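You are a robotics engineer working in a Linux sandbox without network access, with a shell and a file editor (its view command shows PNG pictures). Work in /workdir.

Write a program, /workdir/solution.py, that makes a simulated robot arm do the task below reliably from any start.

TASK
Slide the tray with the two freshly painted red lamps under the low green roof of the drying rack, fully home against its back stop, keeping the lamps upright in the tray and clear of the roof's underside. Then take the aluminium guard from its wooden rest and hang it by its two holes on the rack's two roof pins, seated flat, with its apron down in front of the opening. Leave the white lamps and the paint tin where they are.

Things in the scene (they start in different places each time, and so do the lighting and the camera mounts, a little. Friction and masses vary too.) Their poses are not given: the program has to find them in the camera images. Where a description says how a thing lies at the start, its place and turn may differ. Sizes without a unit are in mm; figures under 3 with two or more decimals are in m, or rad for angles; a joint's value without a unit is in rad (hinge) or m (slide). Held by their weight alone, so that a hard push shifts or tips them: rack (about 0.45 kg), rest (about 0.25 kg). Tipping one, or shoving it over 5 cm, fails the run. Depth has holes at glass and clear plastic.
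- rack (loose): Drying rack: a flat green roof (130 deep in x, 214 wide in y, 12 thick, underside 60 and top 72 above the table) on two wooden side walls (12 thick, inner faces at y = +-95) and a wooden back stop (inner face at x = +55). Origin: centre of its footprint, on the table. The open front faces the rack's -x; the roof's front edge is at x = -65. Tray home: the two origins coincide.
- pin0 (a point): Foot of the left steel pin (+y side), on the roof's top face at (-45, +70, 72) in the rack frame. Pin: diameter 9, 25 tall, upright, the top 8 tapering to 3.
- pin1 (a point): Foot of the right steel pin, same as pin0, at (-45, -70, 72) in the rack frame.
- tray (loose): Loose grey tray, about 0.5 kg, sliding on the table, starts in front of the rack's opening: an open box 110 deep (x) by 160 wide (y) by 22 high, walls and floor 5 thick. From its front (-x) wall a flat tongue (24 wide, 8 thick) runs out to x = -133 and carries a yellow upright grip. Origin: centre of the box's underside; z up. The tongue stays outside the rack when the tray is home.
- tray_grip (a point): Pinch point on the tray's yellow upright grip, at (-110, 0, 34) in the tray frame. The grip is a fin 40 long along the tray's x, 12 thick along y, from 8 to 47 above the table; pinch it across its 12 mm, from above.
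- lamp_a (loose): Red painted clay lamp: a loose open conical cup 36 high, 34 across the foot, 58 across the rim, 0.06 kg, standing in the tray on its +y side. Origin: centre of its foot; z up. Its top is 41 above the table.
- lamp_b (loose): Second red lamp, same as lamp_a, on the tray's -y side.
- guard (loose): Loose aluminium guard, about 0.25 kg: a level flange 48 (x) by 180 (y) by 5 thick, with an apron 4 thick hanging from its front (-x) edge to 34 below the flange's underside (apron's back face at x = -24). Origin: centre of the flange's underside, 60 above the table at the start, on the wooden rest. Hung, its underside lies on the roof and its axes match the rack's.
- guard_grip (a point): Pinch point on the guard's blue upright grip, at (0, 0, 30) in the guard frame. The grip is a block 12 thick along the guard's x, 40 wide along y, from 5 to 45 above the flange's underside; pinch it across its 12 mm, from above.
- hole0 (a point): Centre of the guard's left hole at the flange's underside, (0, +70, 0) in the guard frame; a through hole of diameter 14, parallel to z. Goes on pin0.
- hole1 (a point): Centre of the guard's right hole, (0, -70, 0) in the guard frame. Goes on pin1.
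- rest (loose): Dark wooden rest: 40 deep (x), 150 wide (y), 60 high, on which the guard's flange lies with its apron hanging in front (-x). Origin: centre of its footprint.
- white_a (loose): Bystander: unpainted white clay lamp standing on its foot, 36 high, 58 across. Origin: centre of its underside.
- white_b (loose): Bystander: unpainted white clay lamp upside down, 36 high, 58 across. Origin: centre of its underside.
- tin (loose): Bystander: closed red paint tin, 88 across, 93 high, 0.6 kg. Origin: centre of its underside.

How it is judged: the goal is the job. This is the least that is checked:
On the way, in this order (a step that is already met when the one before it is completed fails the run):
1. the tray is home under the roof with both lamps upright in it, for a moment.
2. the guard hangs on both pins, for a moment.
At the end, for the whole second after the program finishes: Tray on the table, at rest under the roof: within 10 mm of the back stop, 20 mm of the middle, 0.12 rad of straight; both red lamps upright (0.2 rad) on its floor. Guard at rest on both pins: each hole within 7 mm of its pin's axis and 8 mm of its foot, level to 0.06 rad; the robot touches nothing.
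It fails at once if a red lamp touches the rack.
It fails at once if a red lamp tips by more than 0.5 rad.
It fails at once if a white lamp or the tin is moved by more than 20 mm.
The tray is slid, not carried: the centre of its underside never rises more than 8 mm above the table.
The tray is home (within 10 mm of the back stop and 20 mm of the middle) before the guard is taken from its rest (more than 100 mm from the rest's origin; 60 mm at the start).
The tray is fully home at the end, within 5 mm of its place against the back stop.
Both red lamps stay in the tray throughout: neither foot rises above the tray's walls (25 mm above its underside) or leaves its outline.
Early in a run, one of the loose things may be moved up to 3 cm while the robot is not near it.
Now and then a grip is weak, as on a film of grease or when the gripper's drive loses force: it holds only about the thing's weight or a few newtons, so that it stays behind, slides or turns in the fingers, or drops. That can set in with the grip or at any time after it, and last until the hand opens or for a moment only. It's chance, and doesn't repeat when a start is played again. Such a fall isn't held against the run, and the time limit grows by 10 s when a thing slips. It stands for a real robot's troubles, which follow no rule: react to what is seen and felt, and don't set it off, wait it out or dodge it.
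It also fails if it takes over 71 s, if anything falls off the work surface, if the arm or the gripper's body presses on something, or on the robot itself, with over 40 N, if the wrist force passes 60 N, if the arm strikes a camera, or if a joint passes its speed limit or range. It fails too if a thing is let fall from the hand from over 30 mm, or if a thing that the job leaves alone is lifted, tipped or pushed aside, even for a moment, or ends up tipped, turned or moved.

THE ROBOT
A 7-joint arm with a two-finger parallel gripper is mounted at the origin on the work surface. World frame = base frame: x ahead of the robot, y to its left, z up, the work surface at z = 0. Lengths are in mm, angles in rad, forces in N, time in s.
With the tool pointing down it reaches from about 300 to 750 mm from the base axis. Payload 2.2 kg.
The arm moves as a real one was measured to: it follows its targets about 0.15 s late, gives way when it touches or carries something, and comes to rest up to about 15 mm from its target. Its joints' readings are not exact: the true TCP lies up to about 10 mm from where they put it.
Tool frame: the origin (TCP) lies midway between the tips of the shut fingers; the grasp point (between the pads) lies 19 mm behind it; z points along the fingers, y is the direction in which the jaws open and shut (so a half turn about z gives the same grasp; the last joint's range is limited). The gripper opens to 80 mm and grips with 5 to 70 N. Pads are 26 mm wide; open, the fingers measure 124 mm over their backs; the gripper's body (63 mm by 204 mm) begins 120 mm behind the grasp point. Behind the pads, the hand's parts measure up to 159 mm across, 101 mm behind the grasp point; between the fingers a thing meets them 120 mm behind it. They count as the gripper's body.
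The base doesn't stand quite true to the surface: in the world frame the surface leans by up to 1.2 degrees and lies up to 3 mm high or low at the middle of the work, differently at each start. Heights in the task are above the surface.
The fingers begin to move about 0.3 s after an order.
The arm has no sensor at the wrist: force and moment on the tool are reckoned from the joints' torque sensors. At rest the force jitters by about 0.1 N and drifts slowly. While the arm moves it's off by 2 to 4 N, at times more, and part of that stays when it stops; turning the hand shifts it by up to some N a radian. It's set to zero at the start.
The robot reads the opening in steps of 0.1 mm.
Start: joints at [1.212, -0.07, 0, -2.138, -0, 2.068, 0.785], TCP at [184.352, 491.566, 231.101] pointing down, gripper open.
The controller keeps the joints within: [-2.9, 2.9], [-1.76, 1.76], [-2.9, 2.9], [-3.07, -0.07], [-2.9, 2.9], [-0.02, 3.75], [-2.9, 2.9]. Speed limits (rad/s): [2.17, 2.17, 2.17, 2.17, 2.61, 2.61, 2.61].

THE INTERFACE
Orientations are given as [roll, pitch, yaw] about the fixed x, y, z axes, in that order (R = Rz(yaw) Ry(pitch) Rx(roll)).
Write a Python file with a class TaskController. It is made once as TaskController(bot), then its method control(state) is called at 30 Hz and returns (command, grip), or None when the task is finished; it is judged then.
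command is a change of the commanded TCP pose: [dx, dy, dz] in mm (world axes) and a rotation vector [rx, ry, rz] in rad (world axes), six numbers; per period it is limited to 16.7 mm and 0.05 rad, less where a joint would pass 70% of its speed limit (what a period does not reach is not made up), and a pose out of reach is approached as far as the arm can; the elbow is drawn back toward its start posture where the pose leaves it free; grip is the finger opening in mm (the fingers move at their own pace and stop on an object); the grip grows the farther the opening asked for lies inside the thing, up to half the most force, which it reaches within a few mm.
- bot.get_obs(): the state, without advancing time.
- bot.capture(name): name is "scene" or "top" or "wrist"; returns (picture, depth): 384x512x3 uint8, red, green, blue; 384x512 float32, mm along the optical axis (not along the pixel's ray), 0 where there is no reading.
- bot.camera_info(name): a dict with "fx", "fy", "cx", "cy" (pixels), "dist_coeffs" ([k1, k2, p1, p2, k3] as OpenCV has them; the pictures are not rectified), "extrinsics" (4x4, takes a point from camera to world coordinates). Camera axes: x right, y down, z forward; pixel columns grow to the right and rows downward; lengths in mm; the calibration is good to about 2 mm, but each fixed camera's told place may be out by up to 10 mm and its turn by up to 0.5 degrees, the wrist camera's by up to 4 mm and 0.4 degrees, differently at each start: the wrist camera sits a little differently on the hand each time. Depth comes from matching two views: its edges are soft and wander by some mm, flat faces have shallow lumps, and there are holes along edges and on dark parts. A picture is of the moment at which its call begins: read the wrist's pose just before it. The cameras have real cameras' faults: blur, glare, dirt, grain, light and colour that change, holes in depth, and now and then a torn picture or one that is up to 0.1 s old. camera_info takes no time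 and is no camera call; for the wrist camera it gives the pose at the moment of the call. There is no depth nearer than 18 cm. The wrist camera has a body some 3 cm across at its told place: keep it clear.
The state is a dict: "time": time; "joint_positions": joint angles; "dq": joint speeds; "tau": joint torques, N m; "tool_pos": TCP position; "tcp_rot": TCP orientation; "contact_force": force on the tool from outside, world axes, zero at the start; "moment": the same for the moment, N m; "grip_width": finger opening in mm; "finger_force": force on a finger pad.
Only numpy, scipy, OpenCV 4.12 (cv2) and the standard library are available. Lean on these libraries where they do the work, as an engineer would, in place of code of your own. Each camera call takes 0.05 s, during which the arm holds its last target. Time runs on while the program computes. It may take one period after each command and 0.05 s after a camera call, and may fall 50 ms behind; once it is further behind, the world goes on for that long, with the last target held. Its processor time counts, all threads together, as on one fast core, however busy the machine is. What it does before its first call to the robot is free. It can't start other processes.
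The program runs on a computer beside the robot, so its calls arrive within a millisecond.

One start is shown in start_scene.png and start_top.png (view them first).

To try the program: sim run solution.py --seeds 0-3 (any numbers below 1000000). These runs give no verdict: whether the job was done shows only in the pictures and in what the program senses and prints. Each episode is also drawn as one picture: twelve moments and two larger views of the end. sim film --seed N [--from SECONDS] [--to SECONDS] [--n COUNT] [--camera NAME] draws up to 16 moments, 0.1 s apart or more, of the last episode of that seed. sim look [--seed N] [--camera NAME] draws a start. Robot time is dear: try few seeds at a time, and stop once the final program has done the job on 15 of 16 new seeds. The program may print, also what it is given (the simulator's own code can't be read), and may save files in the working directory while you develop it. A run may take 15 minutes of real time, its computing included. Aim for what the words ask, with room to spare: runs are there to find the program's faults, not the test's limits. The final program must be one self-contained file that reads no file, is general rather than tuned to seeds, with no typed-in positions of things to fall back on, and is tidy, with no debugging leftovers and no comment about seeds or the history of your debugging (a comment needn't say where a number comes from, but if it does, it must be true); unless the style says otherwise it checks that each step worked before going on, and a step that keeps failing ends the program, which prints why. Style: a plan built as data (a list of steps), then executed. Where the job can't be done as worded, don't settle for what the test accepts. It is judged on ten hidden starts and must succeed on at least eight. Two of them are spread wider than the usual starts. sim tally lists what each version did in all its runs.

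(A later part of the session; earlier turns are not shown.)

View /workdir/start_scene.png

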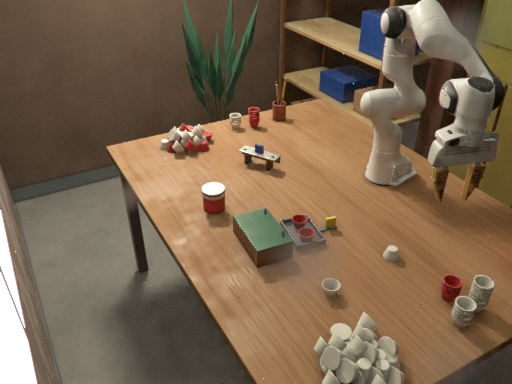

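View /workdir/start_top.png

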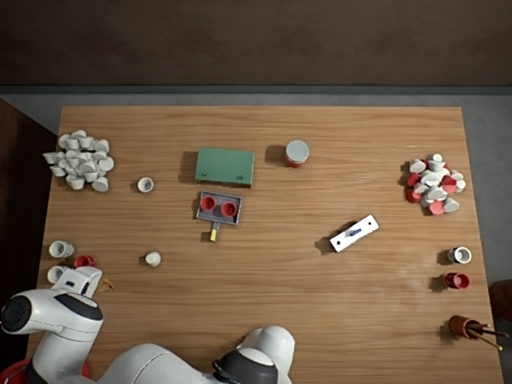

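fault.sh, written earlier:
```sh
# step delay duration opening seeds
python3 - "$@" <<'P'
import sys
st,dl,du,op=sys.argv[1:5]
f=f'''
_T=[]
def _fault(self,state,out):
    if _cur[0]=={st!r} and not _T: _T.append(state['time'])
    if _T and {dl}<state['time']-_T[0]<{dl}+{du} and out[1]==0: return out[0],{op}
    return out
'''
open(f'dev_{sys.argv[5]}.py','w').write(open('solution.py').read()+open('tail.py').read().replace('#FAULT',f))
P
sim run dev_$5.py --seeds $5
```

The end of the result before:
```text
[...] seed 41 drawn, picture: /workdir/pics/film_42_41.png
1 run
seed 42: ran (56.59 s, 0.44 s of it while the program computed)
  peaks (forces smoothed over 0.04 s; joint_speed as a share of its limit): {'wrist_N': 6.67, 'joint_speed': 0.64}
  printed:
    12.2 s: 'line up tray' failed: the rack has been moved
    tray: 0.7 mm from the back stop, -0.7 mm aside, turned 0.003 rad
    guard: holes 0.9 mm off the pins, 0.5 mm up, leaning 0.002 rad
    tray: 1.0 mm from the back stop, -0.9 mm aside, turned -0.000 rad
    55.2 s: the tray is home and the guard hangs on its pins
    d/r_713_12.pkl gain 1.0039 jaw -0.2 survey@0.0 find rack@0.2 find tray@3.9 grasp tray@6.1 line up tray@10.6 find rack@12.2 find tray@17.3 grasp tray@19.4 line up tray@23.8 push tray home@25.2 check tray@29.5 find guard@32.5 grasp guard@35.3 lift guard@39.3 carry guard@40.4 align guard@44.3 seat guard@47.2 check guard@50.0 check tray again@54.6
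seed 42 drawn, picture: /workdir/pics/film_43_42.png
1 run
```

```bash
cd /workdir; sim run solution.py --seeds 1000-1007
```

```text
seed 1000: ran (45.24 s, 0.36 s of it while the program computed)
  peaks (forces smoothed over 0.04 s; joint_speed as a share of its limit): {'wrist_N': 4.12, 'joint_speed': 0.62}
  printed:
    tray: 0.6 mm from the back stop, -0.9 mm aside, turned 0.004 rad
    guard: holes 1.0 mm off the pins, 0.4 mm up, leaning 0.007 rad
    tray: 0.5 mm from the back stop, -1.3 mm aside, turned 0.002 rad
    43.9 s: the tray is home and the guard hangs on its pins
seed 1001: ran (44.87 s, 0.38 s of it while the program computed)
  peaks (forces smoothed over 0.04 s; joint_speed as a share of its limit): {'wrist_N': 3.86, 'joint_speed': 0.57}
  printed:
    tray: 0.1 mm from the back stop, 0.5 mm aside, turned -0.001 rad
    guard: holes 1.8 mm off the pins, 0.6 mm up, leaning 0.005 rad
    tray: 0.3 mm from the back stop, 0.6 mm aside, turned 0.000 rad
    43.5 s: the tray is home and the guard hangs on its pins
seed 1002: ran (43.12 s, 0.47 s of it while the program computed)
  peaks (forces smoothed over 0.04 s; joint_speed as a share of its limit): {'wrist_N': 3.92, 'joint_speed': 0.6}
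  printed:
    tray: 0.6 mm from the back stop, -0.1 mm aside, turned 0.004 rad
    guard: holes 2.0 mm off the pins, 0.7 mm up, leaning 0.004 rad
    tray: 0.5 mm from the back stop, -0.4 mm aside, turned 0.001 rad
    41.8 s: the tray is home and the guard hangs on its pins
seed 1003: ran (43.23 s, 0.38 s of it while the program computed)
  peaks (forces smoothed over 0.04 s; joint_speed as a share of its limit): {'wrist_N': 4.43, 'joint_speed': 0.57}
  printed:
    tray: 0.6 mm from the back stop, -0.1 mm aside, turned 0.003 rad
    guard: holes 2.0 mm off the pins, 0.5 mm up, leaning 0.004 rad
    tray: 0.7 mm from the back stop, -0.1 mm aside, turned 0.003 rad
    41.9 s: the tray is home and the guard hangs on its pins
seed 1004: ran (41.48 s, 0.43 s of it while the program computed)
  peaks (forces smoothed over 0.04 s; joint_speed as a share of its limit): {'wrist_N': 4.42, 'joint_speed': 0.62}
  printed:
    tray: 0.4 mm from the back stop, 0.1 mm aside, turned 0.005 rad
    guard: holes 1.7 mm off the pins, 0.5 mm up, leaning 0.001 rad
    tray: 0.4 mm from the back stop, -0.3 mm aside, turned 0.002 rad
    40.1 s: the tray is home and the guard hangs on its pins
seed 1005: ran (43.73 s, 0.45 s of it while the program computed)
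  peaks (forces smoothed over 0.04 s; joint_speed as a share of its limit): {'wrist_N': 3.78, 'joint_speed': 0.59}
  printed:
    tray: 0.6 mm from the back stop, 0.3 mm aside, turned 0.002 rad
    guard: holes 1.6 mm off the pins, 0.8 mm up, leaning 0.005 rad
    tray: 0.5 mm from the back stop, 0.4 mm aside, turned 0.004 rad
    42.4 s: the tray is home and the guard hangs on its pins
seed 1006: ran (42.98 s, 0.38 s of it while the program computed)
  peaks (forces smoothed over 0.04 s; joint_speed as a share of its limit): {'wrist_N': 3.75, 'joint_speed': 0.62}
  printed:
    tray: 0.5 mm from the back stop, -1.4 mm aside, turned -0.001 rad
    guard: holes 1.2 mm off the pins, 0.7 mm up, leaning 0.004 rad
    tray: 0.6 mm from the back stop, -1.3 mm aside, turned -0.000 rad
    41.6 s: the tray is home and the guard hangs on its pins
seed 1007: ran (44.19 s, 0.44 s of it while the program computed)
  peaks (forces smoothed over 0.04 s; joint_speed as a share of its limit): {'wrist_N': 4.61, 'joint_speed': 0.61}
  printed:
    tray: 0.6 mm from the back stop, -1.7 mm aside, turned 0.002 rad
    guard: holes 0.9 mm off the pins, 0.6 mm up, leaning 0.003 rad
    tray: 0.6 mm from the back stop, -2.1 mm aside, turned -0.001 rad
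    42.8 s: the tray is home and the guard hangs on its pins
seed 1000 drawn, picture: /workdir/pics/film_51_1000.png
seed 1001 drawn, picture: /workdir/pics/film_51_1001.png
seed 1002 drawn, picture: /workdir/pics/film_51_1002.png
seed 1003 drawn, picture: /workdir/pics/film_51_1003.png
seed 1004 drawn, picture: /workdir/pics/film_51_1004.png
seed 1005 drawn, picture: /workdir/pics/film_51_1005.png
seed 1006 drawn, picture: /workdir/pics/film_51_1006.png
seed 1007 drawn, picture: /workdir/pics/film_51_1007.png
8 run
```

```bash
cd /workdir; sim run solution.py --seeds 1008-1015 | grep -v drawn; python3 - <<'E'
import cv2,glob,numpy as np
ims=[]
for s in range(1000,1016):
    im=cv2.imread(sorted(glob.glob(f'pics/film_*_{s}.png'))[-1])
    ims.append(np.hstack([cv2.resize(im[675:,:600],(300,225)),im[:225,:300],im[450:675,900:]]))
cv2.imwrite('m.png',np.vstack([np.hstack(ims[i:i+2]) for i in range(0,16,2)]))
E
sim tally solution.py
```

View /workdir/m.png

```text
seed 1008: ran (43.86 s, 0.44 s of it while the program computed)
  peaks (forces smoothed over 0.04 s; joint_speed as a share of its limit): {'wrist_N': 4.63, 'joint_speed': 0.62}
  printed:
    tray: 0.4 mm from the back stop, 0.2 mm aside, turned 0.001 rad
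    guard: holes 1.4 mm off the pins, 0.5 mm up, leaning 0.004 rad
    tray: 0.5 mm from the back stop, -0.2 mm aside, turned -0.002 rad
    42.5 s: the tray is home and the guard hangs on its pins
seed 1009: ran (52.74 s, 0.39 s of it while the program computed)
  peaks (forces smoothed over 0.04 s; joint_speed as a share of its limit): {'wrist_N': 4.55, 'joint_speed': 0.59}
  printed:
    tray: 0.4 mm from the back stop, -0.7 mm aside, turned 0.006 rad
    28.2 s: 'lift guard' failed: the guard slips in the fingers
    guard: holes 1.7 mm off the pins, 0.7 mm up, leaning 0.008 rad
    tray: 0.4 mm from the back stop, -1.6 mm aside, turned -0.002 rad
    51.4 s: the tray is home and the guard hangs on its pins
seed 1010: ran (43.86 s, 0.41 s of it while the program computed)
  peaks (forces smoothed over 0.04 s; joint_speed as a share of its limit): {'wrist_N': 4.4, 'joint_speed': 0.56}
  printed:
    tray: 0.7 mm from the back stop, -0.1 mm aside, turned 0.005 rad
    guard: holes 2.3 mm off the pins, 0.6 mm up, leaning 0.002 rad
    tray: 0.5 mm from the back stop, -0.3 mm aside, turned 0.004 rad
    42.5 s: the tray is home and the guard hangs on its pins
seed 1011: ran (43.0 s, 0.38 s of it while the program computed)
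  peaks (forces smoothed over 0.04 s; joint_speed as a share of its limit): {'wrist_N': 4.3, 'joint_speed': 0.63}
  printed:
    tray: 0.2 mm from the back stop, -1.7 mm aside, turned -0.001 rad
    guard: holes 1.1 mm off the pins, 0.4 mm up, leaning 0.006 rad
    tray: 1.2 mm from the back stop, -1.3 mm aside, turned 0.003 rad
    41.6 s: the tray is home and the guard hangs on its pins
seed 1012: ran (44.67 s, 0.38 s of it while the program computed)
  peaks (forces smoothed over 0.04 s; joint_speed as a share of its limit): {'wrist_N': 3.44, 'joint_speed': 0.64}
  printed:
    tray: 0.4 mm from the back stop, 0.2 mm aside, turned 0.001 rad
    guard: holes 1.6 mm off the pins, 0.4 mm up, leaning 0.005 rad
    tray: 0.4 mm from the back stop, 0.5 mm aside, turned 0.004 rad
    43.3 s: the tray is home and the guard hangs on its pins
seed 1013: ran (44.1 s, 0.38 s of it while the program computed)
  peaks (forces smoothed over 0.04 s; joint_speed as a share of its limit): {'wrist_N': 5.65, 'joint_speed': 0.63}
  printed:
    tray: 0.0 mm from the back stop, -0.6 mm aside, turned 0.005 rad
    guard: holes 1.3 mm off the pins, 0.4 mm up, leaning 0.003 rad
    tray: 0.3 mm from the back stop, -1.0 mm aside, turned 0.002 rad
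    42.8 s: the tray is home and the guard hangs on its pins
seed 1014: ran (42.14 s, 0.42 s of it while the program computed)
  peaks (forces smoothed over 0.04 s; joint_speed as a share of its limit): {'wrist_N': 4.7, 'joint_speed': 0.57}
  printed:
    tray: 0.5 mm from the back stop, -0.4 mm aside, turned 0.002 rad
    guard: holes 2.8 mm off the pins, 0.8 mm up, leaning 0.005 rad
    tray: 0.4 mm from the back stop, -0.5 mm aside, turned 0.001 rad
    40.8 s: the tray is home and the guard hangs on its pins
seed 1015: ran (51.23 s, 0.38 s of it while the program computed)
  peaks (forces smoothed over 0.04 s; joint_speed as a share of its limit): {'wrist_N': 5.26, 'joint_speed': 0.64}
  printed:
    tray: 0.2 mm from the back stop, -0.8 mm aside, turned 0.001 rad
    28.9 s: 'lift guard' failed: the guard slips in the fingers
    guard: holes 1.3 mm off the pins, 0.6 mm up, leaning 0.007 rad
    tray: 0.6 mm from the back stop, -0.9 mm aside, turned -0.000 rad
    49.9 s: the tray is home and the guard hangs on its pins
8 run
versions 1-12: 20 runs
version 13, dev_13.py: 1 runs, on seeds 13; peak wrist force 11 N, highest fall 33 mm, largest shift of a thing to be left alone 10 mm
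version 14, dev_14.py: 1 runs, on seeds 14; peak wrist force 7 N, highest fall 92 mm, largest shift of a thing to be left alone 2 mm
version 15, dev_13.py: 1 runs, on seeds 13; peak wrist force 5 N, highest fall 29 mm, largest shift of a thing to be left alone 10 mm
version 16, dev_15.py: 1 runs, on seeds 15; peak wrist force 5 N, highest fall 96 mm, largest shift of a thing to be left alone 0 mm
version 17, dev_17.py: 1 runs, on seeds 17; peak wrist force 6 N, highest fall 43 mm, largest shift of a thing to be left alone 1 mm
version 18, dev_18.py: 1 runs, on seeds 18; peak wrist force 4 N, highest fall 0 mm, largest shift of a thing to be left alone 2 mm
version 19, dev.py: 8 runs, on seeds 20-27; peak wrist force 5 N, highest fall 0 mm, largest shift of a thing to be left alone 3 mm
version 20, dev.py: 6 runs, on seeds 25,28-32; peak wrist force 5 N, highest fall 0 mm, largest shift of a thing to be left alone 2 mm
version 21, dev_40.py: 1 runs, on seeds 40; peak wrist force 6 N, highest fall 82 mm, largest shift of a thing to be left alone 1 mm
version 22, dev_41.py: 1 runs, on seeds 41; peak wrist force 6 N, highest fall 33 mm, largest shift of a thing to be left alone 2 mm
version 23, dev_42.py: 1 runs, on seeds 42; peak wrist force 7 N, highest fall 0 mm, largest shift of a thing to be left alone 0 mm
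version 24, solution.py as it stands: 16 runs, on seeds 1000-1015; peak wrist force 6 N, highest fall 0 mm, largest shift of a thing to be left alone 2 mm
```

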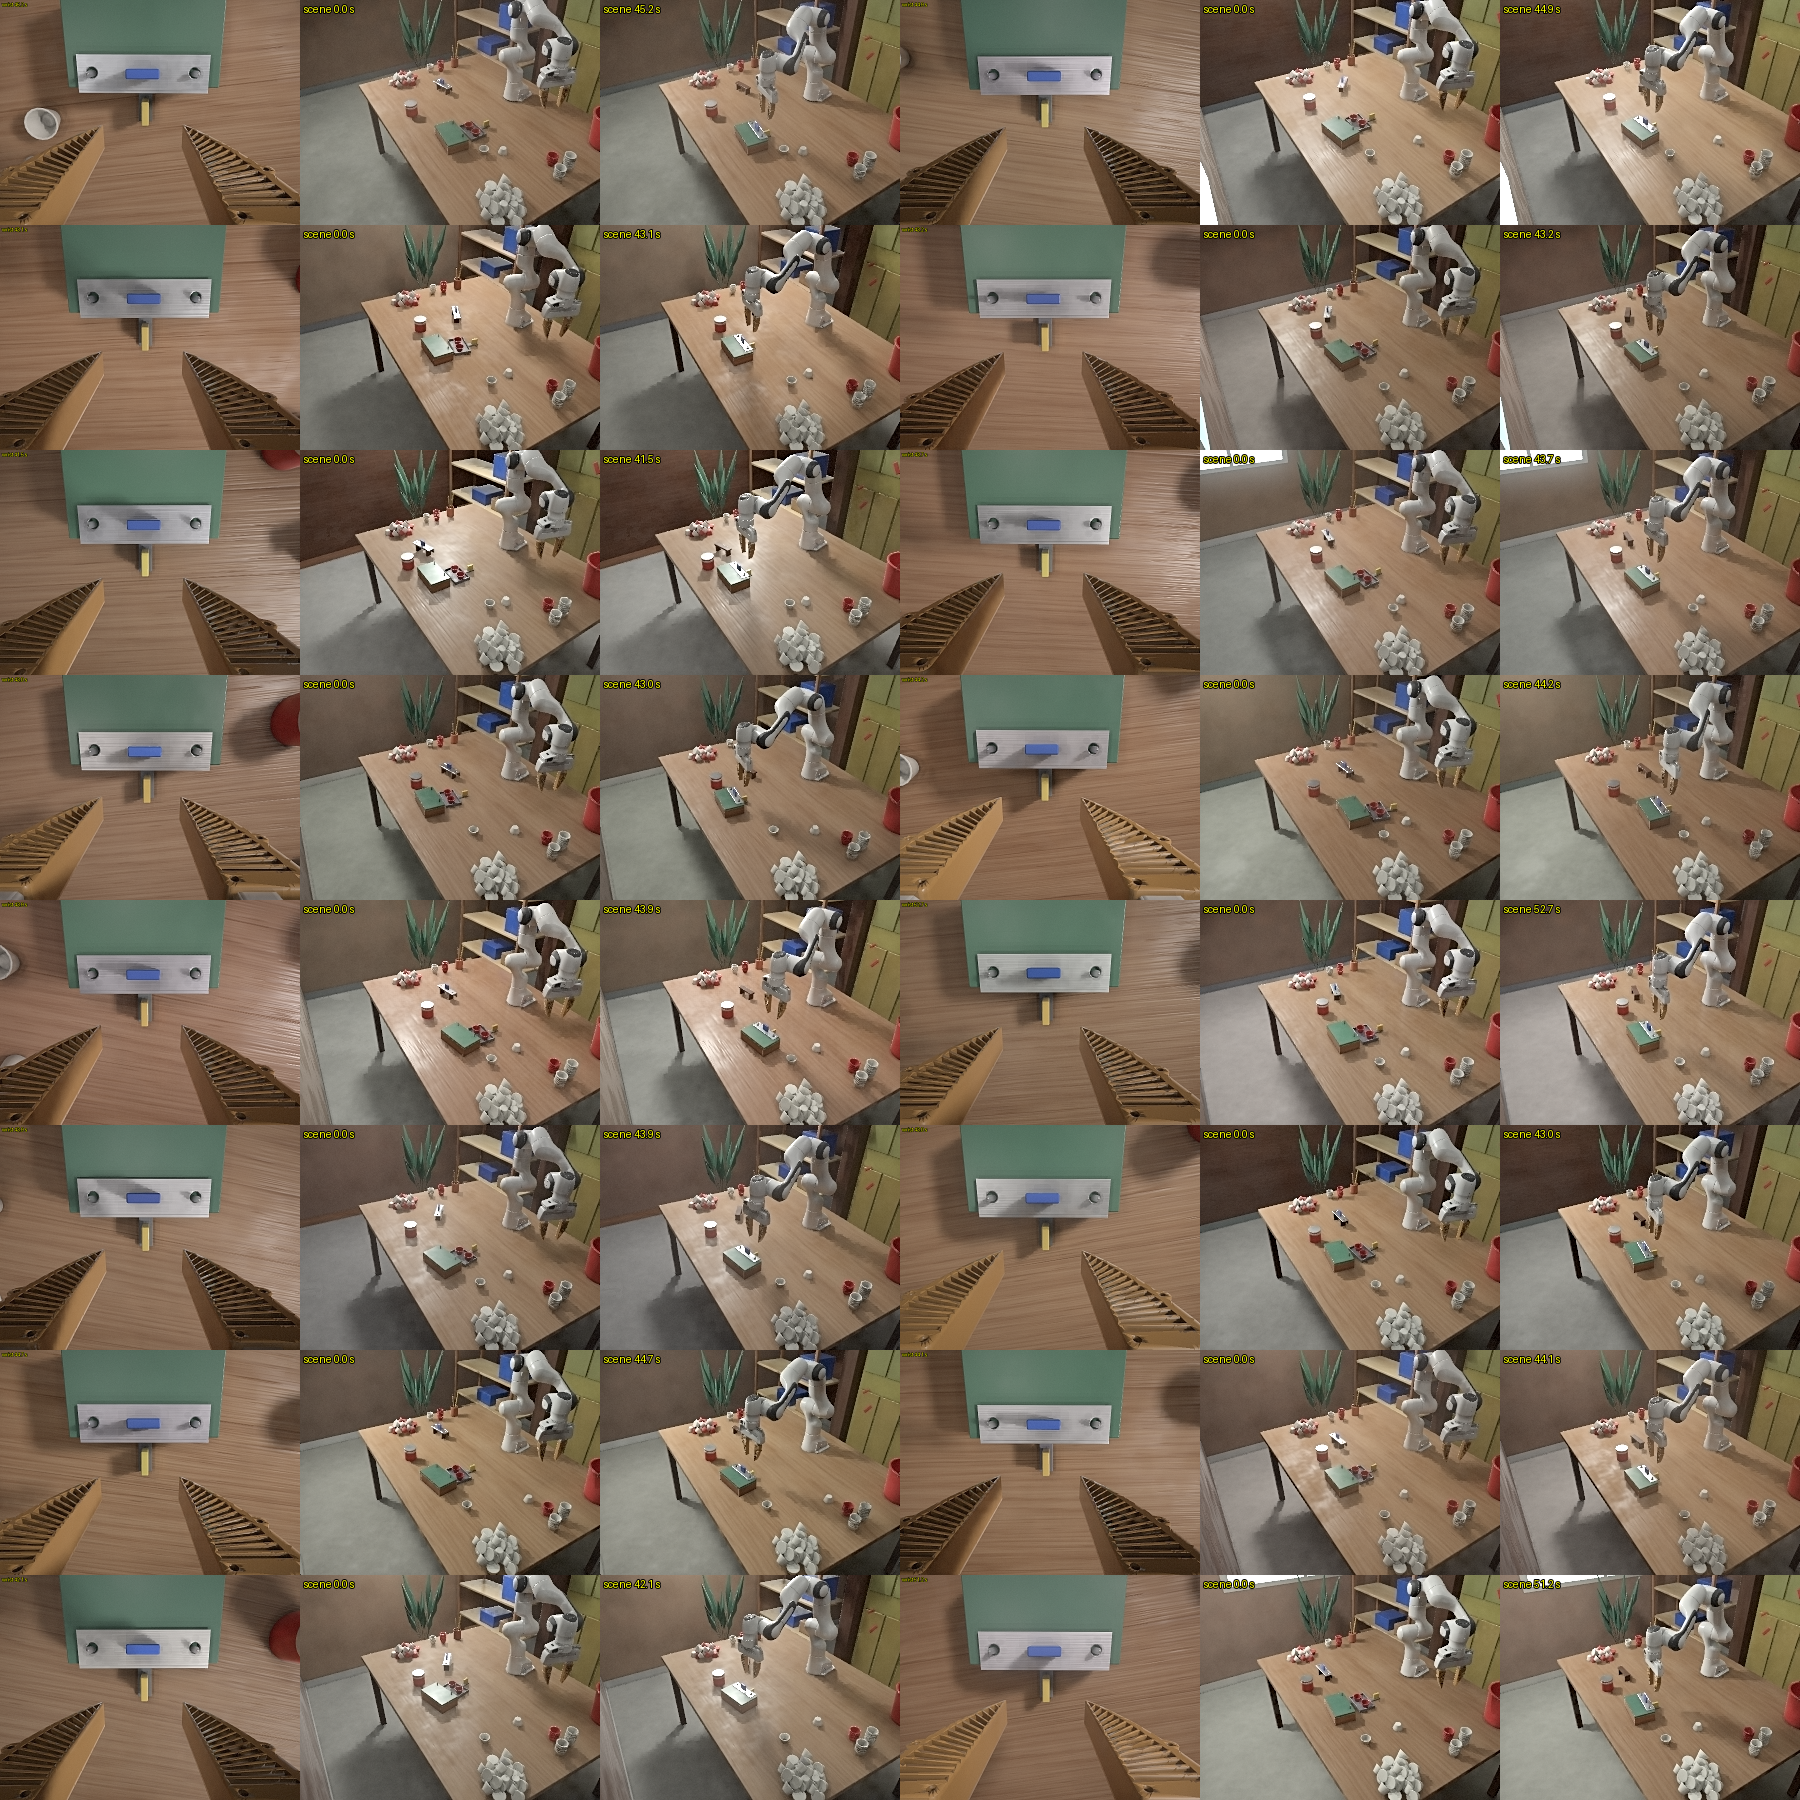

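```bash
cd /workdir; rm -rf d dev*.py p?.py v?.py tv*.py tt*.py an.py st.py sh.py id.py ed.py tail.py fault.sh m*.png __pycache__; ls; grep -niE "seed|debug|open\(" solution.py; sim tally solution.py | tail -1
```

```text
pics
solution.py
start_scene.png
start_top.png
version 24, solution.py as it stands: 16 runs, on seeds 1000-1015; peak wrist force 6 N, highest fall 0 mm, largest shift of a thing to be left alone 2 mm
```

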